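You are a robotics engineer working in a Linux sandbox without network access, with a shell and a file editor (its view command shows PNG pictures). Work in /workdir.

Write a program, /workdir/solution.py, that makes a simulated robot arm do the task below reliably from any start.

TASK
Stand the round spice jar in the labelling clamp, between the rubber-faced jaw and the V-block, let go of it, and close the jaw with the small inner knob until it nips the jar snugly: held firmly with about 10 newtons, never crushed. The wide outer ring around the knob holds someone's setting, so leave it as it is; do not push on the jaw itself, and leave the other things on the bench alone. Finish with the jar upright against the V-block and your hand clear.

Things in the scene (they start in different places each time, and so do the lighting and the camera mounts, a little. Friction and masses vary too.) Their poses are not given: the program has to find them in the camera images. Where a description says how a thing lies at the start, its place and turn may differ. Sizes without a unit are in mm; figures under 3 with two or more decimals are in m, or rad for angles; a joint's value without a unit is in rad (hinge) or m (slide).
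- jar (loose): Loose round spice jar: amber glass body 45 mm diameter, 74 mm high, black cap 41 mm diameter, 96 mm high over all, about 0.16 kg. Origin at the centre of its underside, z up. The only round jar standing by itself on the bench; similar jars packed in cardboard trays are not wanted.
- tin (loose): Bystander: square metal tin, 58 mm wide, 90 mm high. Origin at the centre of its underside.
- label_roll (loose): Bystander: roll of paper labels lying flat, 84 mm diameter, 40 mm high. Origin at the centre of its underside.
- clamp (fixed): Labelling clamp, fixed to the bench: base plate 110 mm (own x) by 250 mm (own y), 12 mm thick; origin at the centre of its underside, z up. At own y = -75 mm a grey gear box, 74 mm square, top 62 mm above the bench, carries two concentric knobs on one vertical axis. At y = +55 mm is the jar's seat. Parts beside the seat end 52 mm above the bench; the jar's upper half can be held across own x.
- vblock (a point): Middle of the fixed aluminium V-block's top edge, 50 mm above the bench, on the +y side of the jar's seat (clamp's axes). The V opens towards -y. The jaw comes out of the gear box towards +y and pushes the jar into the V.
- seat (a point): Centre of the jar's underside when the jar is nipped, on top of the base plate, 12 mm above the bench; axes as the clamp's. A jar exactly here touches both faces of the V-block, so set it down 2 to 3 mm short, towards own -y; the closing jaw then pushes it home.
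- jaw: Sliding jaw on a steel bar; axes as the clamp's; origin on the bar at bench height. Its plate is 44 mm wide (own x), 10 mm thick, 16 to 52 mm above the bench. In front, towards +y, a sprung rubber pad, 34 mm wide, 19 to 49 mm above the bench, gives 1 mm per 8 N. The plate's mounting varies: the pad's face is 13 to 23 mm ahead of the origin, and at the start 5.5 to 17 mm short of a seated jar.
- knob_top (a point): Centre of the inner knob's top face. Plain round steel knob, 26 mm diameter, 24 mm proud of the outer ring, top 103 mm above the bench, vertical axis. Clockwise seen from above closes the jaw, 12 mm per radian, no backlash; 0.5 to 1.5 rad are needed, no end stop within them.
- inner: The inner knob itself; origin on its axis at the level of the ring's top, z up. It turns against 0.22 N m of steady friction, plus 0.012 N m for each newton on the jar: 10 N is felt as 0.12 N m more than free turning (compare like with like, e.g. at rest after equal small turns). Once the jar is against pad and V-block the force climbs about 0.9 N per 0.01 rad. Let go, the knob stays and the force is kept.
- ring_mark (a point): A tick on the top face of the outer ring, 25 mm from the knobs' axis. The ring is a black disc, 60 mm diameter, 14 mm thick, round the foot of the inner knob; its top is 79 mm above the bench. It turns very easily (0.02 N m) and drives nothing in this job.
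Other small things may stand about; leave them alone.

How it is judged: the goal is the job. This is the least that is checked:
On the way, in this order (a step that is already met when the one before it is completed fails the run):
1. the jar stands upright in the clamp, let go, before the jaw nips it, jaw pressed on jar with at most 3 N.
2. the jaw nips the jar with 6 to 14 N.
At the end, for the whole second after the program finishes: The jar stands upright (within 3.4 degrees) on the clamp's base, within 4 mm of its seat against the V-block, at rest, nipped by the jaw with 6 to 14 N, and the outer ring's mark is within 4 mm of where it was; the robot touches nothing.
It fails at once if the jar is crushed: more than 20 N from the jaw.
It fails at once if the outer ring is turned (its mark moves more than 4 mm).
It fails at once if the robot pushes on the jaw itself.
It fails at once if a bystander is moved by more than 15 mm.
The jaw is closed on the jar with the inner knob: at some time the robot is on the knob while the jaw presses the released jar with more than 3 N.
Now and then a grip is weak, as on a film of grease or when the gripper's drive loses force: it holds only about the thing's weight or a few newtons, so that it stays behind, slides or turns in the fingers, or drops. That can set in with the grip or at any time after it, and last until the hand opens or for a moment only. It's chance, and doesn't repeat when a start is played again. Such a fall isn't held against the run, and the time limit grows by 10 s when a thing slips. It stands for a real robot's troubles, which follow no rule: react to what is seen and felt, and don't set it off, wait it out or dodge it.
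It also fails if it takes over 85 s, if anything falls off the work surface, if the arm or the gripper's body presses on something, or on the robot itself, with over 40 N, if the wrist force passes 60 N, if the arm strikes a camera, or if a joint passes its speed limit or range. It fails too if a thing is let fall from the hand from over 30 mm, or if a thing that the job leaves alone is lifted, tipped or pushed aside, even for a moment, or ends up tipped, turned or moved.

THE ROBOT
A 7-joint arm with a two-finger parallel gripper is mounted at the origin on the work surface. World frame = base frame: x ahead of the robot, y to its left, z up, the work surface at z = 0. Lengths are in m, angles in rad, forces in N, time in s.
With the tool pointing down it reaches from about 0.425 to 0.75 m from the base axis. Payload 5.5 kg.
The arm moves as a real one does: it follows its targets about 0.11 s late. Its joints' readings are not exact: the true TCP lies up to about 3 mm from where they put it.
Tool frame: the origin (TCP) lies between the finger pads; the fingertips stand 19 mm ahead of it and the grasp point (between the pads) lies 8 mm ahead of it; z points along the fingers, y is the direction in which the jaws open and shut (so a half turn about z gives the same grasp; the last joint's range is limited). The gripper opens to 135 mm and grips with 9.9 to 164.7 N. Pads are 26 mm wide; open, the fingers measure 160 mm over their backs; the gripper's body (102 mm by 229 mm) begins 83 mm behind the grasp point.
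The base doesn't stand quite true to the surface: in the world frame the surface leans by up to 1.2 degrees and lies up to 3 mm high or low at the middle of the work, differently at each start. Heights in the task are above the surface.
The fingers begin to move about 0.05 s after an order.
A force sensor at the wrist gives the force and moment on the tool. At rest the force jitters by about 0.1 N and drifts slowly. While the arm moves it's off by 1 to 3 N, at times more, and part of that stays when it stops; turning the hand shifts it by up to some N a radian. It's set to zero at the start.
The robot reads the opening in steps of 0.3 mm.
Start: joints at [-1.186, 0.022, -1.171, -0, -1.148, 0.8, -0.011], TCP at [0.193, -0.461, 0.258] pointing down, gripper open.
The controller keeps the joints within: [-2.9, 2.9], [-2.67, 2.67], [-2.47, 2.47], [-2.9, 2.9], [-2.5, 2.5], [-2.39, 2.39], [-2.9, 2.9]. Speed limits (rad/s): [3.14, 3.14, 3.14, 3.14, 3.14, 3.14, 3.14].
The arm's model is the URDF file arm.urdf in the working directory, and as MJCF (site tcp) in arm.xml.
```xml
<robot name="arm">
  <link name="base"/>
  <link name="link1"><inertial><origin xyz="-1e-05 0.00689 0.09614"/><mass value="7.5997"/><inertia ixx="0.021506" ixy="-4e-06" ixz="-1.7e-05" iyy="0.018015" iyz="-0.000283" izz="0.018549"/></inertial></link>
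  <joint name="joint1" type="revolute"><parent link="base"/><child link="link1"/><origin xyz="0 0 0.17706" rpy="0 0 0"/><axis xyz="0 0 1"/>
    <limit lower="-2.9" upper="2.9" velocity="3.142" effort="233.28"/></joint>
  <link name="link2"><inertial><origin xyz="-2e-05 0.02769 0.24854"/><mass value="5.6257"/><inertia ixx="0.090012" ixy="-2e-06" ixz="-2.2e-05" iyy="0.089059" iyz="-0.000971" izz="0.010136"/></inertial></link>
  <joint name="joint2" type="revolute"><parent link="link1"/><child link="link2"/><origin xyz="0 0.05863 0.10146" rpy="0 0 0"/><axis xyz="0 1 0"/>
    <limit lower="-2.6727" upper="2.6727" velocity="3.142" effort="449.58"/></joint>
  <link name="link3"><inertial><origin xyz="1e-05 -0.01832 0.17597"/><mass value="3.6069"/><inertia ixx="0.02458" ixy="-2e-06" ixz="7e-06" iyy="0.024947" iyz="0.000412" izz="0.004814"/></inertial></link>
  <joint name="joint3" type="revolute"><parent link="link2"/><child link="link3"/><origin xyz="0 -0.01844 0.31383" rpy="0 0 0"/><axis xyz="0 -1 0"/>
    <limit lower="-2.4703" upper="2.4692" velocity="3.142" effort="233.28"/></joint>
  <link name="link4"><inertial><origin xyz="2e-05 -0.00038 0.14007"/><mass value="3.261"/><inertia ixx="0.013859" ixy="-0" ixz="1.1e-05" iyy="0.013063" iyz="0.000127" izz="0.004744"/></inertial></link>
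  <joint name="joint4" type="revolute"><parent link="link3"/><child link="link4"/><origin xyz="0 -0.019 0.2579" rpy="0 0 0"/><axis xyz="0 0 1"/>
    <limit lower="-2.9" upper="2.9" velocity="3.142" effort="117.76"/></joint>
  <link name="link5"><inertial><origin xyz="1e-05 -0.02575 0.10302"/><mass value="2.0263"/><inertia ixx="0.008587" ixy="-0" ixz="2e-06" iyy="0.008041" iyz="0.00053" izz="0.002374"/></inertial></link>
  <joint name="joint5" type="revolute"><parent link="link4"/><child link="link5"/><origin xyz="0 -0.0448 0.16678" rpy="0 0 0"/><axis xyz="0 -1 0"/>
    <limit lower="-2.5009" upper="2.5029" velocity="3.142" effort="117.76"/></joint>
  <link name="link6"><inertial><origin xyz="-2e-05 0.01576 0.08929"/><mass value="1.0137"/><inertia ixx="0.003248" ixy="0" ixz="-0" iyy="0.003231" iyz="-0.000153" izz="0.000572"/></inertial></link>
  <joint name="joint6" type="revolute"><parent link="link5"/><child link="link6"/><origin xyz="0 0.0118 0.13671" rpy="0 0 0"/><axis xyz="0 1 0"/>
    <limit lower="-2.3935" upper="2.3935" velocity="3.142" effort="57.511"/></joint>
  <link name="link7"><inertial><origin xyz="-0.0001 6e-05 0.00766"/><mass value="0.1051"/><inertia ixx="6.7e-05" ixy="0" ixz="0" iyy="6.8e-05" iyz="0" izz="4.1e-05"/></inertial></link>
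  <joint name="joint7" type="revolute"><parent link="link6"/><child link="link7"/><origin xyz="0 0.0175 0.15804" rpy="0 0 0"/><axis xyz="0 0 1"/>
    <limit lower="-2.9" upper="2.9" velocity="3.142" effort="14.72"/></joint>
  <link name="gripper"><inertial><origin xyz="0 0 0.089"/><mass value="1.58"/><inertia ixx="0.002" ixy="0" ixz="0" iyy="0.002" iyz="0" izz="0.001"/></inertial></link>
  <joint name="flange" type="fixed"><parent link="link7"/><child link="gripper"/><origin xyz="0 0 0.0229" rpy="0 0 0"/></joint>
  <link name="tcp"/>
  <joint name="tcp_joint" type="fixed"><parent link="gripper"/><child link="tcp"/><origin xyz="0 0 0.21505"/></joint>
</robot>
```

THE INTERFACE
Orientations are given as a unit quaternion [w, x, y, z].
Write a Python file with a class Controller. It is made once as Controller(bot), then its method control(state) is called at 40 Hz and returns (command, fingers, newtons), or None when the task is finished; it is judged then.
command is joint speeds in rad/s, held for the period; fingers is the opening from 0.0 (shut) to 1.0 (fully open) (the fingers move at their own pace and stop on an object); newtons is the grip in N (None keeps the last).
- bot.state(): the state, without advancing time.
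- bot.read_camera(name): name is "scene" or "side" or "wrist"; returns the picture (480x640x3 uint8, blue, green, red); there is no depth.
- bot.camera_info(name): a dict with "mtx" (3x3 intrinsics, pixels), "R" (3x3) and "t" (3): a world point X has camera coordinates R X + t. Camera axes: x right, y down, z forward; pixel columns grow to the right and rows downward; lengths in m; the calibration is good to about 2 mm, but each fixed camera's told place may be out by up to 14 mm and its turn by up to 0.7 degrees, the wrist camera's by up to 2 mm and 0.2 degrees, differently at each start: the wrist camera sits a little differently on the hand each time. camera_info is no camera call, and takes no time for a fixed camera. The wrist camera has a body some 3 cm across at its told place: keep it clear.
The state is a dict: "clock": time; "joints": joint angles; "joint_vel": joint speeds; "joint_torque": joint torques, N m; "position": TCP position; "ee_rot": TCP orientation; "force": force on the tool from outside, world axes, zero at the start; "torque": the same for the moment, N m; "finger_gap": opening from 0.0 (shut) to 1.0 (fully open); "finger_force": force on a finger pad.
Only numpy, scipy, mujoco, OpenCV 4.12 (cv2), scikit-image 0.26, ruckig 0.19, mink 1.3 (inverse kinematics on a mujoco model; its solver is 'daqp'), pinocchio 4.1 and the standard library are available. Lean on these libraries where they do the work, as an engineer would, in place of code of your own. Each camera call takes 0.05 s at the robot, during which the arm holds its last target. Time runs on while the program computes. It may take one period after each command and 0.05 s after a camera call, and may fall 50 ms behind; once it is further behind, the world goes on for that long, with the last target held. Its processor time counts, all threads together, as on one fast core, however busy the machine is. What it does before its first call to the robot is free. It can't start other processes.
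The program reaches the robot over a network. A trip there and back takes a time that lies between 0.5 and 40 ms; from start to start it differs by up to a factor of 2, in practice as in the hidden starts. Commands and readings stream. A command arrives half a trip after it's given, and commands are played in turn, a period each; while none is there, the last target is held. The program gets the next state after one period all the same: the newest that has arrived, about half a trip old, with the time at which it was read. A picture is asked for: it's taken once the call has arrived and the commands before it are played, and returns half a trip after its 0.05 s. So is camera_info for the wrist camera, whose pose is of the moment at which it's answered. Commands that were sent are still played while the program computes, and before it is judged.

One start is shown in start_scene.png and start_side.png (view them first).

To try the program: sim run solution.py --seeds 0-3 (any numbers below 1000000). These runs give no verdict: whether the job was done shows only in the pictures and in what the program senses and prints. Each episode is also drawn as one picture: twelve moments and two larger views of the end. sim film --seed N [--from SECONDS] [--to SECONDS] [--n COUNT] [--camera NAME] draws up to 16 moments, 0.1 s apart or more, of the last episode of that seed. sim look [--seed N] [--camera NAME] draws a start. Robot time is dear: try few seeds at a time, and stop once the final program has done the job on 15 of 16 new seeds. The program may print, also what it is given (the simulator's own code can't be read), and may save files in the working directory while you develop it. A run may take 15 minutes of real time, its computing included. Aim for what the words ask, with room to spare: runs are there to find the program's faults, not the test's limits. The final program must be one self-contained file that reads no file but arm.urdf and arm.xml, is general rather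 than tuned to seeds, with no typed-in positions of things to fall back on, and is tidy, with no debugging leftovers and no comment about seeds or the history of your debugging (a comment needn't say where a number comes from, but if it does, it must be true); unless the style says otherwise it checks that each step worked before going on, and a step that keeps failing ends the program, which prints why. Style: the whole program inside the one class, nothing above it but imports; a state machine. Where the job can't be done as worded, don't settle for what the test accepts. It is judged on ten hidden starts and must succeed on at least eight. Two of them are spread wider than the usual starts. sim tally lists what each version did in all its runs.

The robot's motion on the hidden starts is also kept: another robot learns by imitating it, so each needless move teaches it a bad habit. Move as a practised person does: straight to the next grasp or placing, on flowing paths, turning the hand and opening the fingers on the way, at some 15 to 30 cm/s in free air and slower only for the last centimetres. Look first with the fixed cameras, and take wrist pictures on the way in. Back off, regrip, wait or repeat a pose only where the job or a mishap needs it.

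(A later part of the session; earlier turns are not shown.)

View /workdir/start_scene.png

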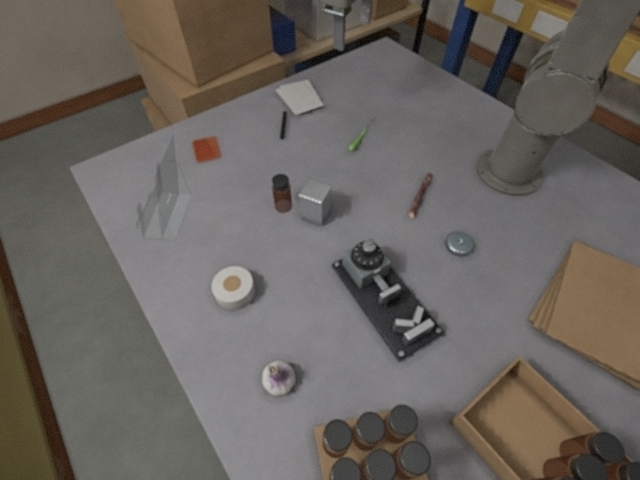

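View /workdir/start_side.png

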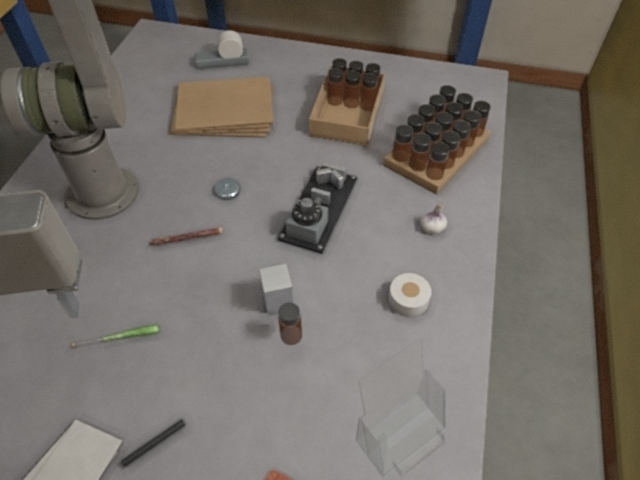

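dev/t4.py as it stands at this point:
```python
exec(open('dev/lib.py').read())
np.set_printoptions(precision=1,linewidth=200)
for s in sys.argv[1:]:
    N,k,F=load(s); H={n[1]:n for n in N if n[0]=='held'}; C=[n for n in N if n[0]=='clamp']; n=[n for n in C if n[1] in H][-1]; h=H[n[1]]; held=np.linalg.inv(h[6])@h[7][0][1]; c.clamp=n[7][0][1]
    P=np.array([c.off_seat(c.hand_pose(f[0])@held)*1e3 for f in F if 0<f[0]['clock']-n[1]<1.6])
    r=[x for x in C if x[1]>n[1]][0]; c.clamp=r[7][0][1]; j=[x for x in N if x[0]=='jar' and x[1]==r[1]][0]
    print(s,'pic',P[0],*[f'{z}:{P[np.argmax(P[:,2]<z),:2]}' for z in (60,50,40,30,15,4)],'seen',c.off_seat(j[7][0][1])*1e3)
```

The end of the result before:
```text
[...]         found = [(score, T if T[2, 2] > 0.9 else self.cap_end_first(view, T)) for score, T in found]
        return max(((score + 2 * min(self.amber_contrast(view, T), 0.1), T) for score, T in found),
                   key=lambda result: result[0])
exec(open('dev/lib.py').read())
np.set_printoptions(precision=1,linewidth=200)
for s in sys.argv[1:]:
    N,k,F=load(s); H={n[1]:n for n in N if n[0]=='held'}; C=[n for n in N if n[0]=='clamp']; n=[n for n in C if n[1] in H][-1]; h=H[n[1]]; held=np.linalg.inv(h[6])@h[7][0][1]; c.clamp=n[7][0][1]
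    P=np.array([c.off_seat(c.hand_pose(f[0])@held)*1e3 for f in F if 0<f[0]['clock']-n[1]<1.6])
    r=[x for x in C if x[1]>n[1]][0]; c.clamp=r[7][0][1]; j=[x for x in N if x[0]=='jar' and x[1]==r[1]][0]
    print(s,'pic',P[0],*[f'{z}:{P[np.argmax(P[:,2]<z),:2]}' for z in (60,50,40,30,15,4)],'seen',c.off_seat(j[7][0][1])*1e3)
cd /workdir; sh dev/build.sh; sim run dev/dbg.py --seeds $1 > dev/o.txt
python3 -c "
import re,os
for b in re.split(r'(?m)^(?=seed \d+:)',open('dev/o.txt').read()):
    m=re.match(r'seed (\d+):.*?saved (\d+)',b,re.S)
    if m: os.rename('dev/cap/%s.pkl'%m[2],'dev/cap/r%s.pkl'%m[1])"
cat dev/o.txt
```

```bash
cd /workdir && sed -n 308,460p dev/motion.py; python3 dev/t4.py 100 107 11 7 20 21; sim tally | tail -30
```

```text
        column, row = self.project(view, self.apply(jar, (0, 0, self.JAR_HEIGHT / 2)))
        if agree < least or not (10 < column < 630 and 0 < row < 330):
            return None
        # The cap must be on top; a doubtful outline must also have an amber wall.
        eye = self.apply(np.linalg.inv(jar), view.eye)[:2]
        nearest = 0.022 * eye / np.linalg.norm(eye)
        wall = self.redness(view, jar, [(*nearest, z) for z in (0.045, 0.055, 0.065)])
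        top = self.redness(view, jar, [(*nearest * k, self.JAR_HEIGHT) for k in (0.2, 0.4, 0.6)])
        wall_hidden = np.linalg.norm(eye) < 0.05
        return jar if top < 0.09 and (agree > 0.78 or wall > top + 0.025 or wall_hidden) else None

    def redness(self, view, T, points):
        return float(self.sample(view.redness, self.project(view, self.apply(T, points))).mean())

    def cap_end_first(self, view, jar):
        """A lying jar's pose, turned end for end if the amber is where the cap should be."""
        foot, cap = (self.redness(view, jar, [(0, 0, z), (0, 0, z + 0.005)])
                     for z in (0.004, 0.087))
        if cap > foot:
            return jar @ self.pose((0, 0, self.JAR_HEIGHT), lean=(np.pi, 0))
        return jar

    def see_lying_jar(self, view, reach):
        """The pose of the fallen jar, which is known to within reach, or None."""
        middle = self.pose(self.apply(self.jar, (0, 0, self.JAR_HEIGHT / 2)))
        turns = [middle @ self.pose(yaw=yaw) @ np.linalg.inv(middle) @ self.jar
                 for yaw in np.linspace(-8, 8, 9) * reach]
        _, rough = self.search(view, self.jar_shape, turns, reach, 0.002)
        jar, agree = self.fit(view, self.jar_shape, self.cap_end_first(view, rough),
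                              [0.004, 0.004, 0.004, 0.04, 0.01, 0])
        self.note('lying', jar, agree, view=view, items=[('jar', jar)])  #DBG
        return jar if agree > 0.6 else None

    def see_held_jar(self, view):
        """Measure how the jar sits in the hand, where it may have slid down; False if unseen."""
        amber = self.amber_view(view)
        jar, best = None, 0.65
        guesses = [(0, 0.0005, 0.001), (0, 0.003, 0.001)]       # slide, doubt in x, doubt in z
        guesses += [(0.007 * k, 0.0005, 0.004) for k in range(-2, 8) if k]
        for slide, across, down in guesses:
            fitted, agree = self.fit(amber, self.glass_shape,
                                     view.hand @ self.pose((0, 0, -slide)) @ self.gripped,
                                     [across, 0.002, down, 0.01, 0.02, 0], (8, 4, 2))
            if agree > best:
                jar, best = fitted, agree
            if agree > 0.9:
                break
        if jar is None:
            return False
        self.held = np.linalg.inv(view.hand) @ jar
        self.note('held', self.held, best, view=view, items=[('jar', jar)])  #DBG
        self.mask_jar(view, jar)
        firm = self.now["finger_force"] > 0.75 * self.grip
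        if firm and abs(self.held[2, 3] + self.JAR_HOLD) < 0.015:
            # Firm fingers centre the jar, so any offset across them is the camera mount's.
            self.mount[1, 3] -= self.apply(self.held, (0, 0, -self.held[2, 3] - 0.008))[1]
        return True

    def see_clamp(self, view, reach):
        """Correct the clamp's pose, which is good to within reach; False if it is not seen."""
        turns = [self.clamp @ self.pose(yaw=k * reach) for k in (-1, 0, 1)]
        _, rough = self.search(view, self.clamp_shape, turns, reach, reach / 10)
        nearer = view.eye - rough[:3, 3]
        clamp, agree = max((self.fit(view, self.clamp_shape, self.pose(share * nearer) @ rough,
                                     [0.004, 0.004, 0.005, 0.01, 0.01, 0.03], (5, 3, 2))
                            for share in (-0.015, 0, 0.015)), key=lambda result: result[1])
        self.note('clamp', clamp, agree, self.apply(clamp, self.SEAT), self.apply(clamp, self.KNOB_TOP), view=view, items=[('clamp', clamp)])  #DBG
        if agree > 0.55:
            self.clamp = clamp
        return agree > 0.55

    def inspect_clamp(self):
        """From over the knob, measure clamp and jaw; returns (clamp seen, jar stands in it)."""
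        view = self.wrist_view()
        with_jar = view.free.copy()
        self.mask_jar(view, self.clamp @ self.pose(self.SEAT))
        if not self.see_clamp(view, 0.015):
            return False, False
        self.jaw_gap = self.see_jaw_gap(view)
        view.free = with_jar
        jar = self.see_jar(view, self.clamp @ self.pose(self.SEAT - (0, 0.002, 0)), 0.016)
        if jar is not None:
            self.jar = jar
        return True, jar is not None and self.in_clamp(jar)

    def see_jaw_gap(self, view):
        """How far the unloaded pad's face is from a seated jar, or None if the jaw is not seen."""
        closed = self.clamp @ self.pose((0, self.SEAT[1] - self.JAR_WIDTH / 2, 0))
        places = [closed @ self.pose((0, -gap, 0)) for gap in np.arange(-0.003, 0.022, 0.001)]
        _, rough = self.search(view, self.jaw_shape, places, 0, 1)
        jaw, agree = self.fit(view, self.jaw_shape, rough, [0.0005, 0.002, 0, 0, 0, 0], (3, 2))
        self.note('jaw', -(np.linalg.inv(closed) @ jaw)[1, 3], agree, view=view, items=[('jaw', jaw)])  #DBG
        return -(np.linalg.inv(closed) @ jaw)[1, 3] if agree > 0.6 else None

100 pic [  2.4  -5.5 100.2] 60:[ 0.4 -3.3] 50:[ 0.2 -3.4] 40:[ 0.2 -3.4] 30:[ 0.2 -3.4] 15:[ 0.2 -3.4] 4:[ 0.1 -3.4] seen [ 0.2 -1.  -0.6]
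107 pic [  3.1 -11.5  99. ] 60:[ 0.2 -3.6] 50:[ 0.3 -3.6] 40:[ 1.4 -3.6] 30:[ 0.6 -3.5] 15:[ 0.5 -3.5] 4:[ 0.3 -3.4] seen [ 0.5 -1.1 -0.8]
11 pic [  0.7 -10.  101.2] 60:[ 0.8 -2.6] 50:[ 0.8 -2.5] 40:[ 0.5 -2.6] 30:[ 0.5 -2.5] 15:[ 0.4 -2.6] 4:[ 0.1 -2.7] seen [ 0.2  0.1 -0.5]
7 pic [-0.3 -9.7 94.1] 60:[ 0.5 -2.1] 50:[ 0.5 -2. ] 40:[ 0.3 -2.2] 30:[ 0.4 -2.3] 15:[ 0.3 -2.5] 4:[ 0.1 -2.7] seen [ 1.3 -2.2  1. ]
20 pic [-4.3 -9.2 97.8] 60:[ 0.6 -3.6] 50:[ 0.4 -3.5] 40:[ 0.4 -3.4] 30:[ 0.4 -3.4] 15:[ 0.4 -3.2] 4:[ 0.2 -3.2] seen [-0.2 -1.   0.5]
21 pic [ -2.2 -11.9  97.6] 60:[-0.1 -3.6] 50:[-0.6 -3.9] 40:[-0.  -3.6] 30:[-0.1 -3.6] 15:[ 0.2 -3.5] 4:[ 0.1 -3.5] seen [ 0.9 -2.6  0.3]
versions 1-4: 72 runs
version 5, dev/dbg.py: 4 runs, on seeds 0-3; peak wrist force 6 N, highest fall 0 mm, largest shift of a thing to be left alone 0 mm
version 6, dev/dbg.py: 1 runs, on seeds 0; peak wrist force 14 N, highest fall 0 mm, largest shift of a thing to be left alone 0 mm
version 7, dev/dbg.py: 4 runs, on seeds 0-3; peak wrist force 34 N, highest fall 0 mm, largest shift of a thing to be left alone 0 mm
version 8, dev/dbg.py: 2 runs, on seeds 4-5; peak wrist force 55 N, highest fall 94 mm, largest shift of a thing to be left alone 27 mm
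version 9, dev/dbg.py: 6 runs, on seeds 4-9; peak wrist force 28 N, highest fall 0 mm, largest shift of a thing to be left alone 0 mm
version 10, dev/dbg.py: 4 runs, on seeds 10-13; peak wrist force 65 N, highest fall 61 mm, largest shift of a thing to be left alone 0 mm
version 11, dev/dbg.py: 5 runs, on seeds 11-15; peak wrist force 50 N, highest fall 24 mm, largest shift of a thing to be left alone 0 mm
version 12, dev/dbg.py: 4 runs, on seeds 13,16-17,19; peak wrist force 32 N, highest fall 46 mm, largest shift of a thing to be left alone 0 mm
version 13, dev/dbg.py: 3 runs, on seeds 16,18-19; peak wrist force 19 N, highest fall 104 mm, largest shift of a thing to be left alone 7 mm
version 14, solution.py: 8 runs, on seeds 100-107; peak wrist force 23 N, highest fall 0 mm, largest shift of a thing to be left alone 0 mm
version 15, dev/dbg.py: 2 runs, on seeds 100,107; peak wrist force 27 N, highest fall 0 mm, largest shift of a thing to be left alone 0 mm
version 16, dev/dbg.py: 6 runs, on seeds 7,11,20-21,100,107; peak wrist force 40 N, highest fall 0 mm, largest shift of a thing to be left alone 0 mm
The program as it stands hasn't run.
```

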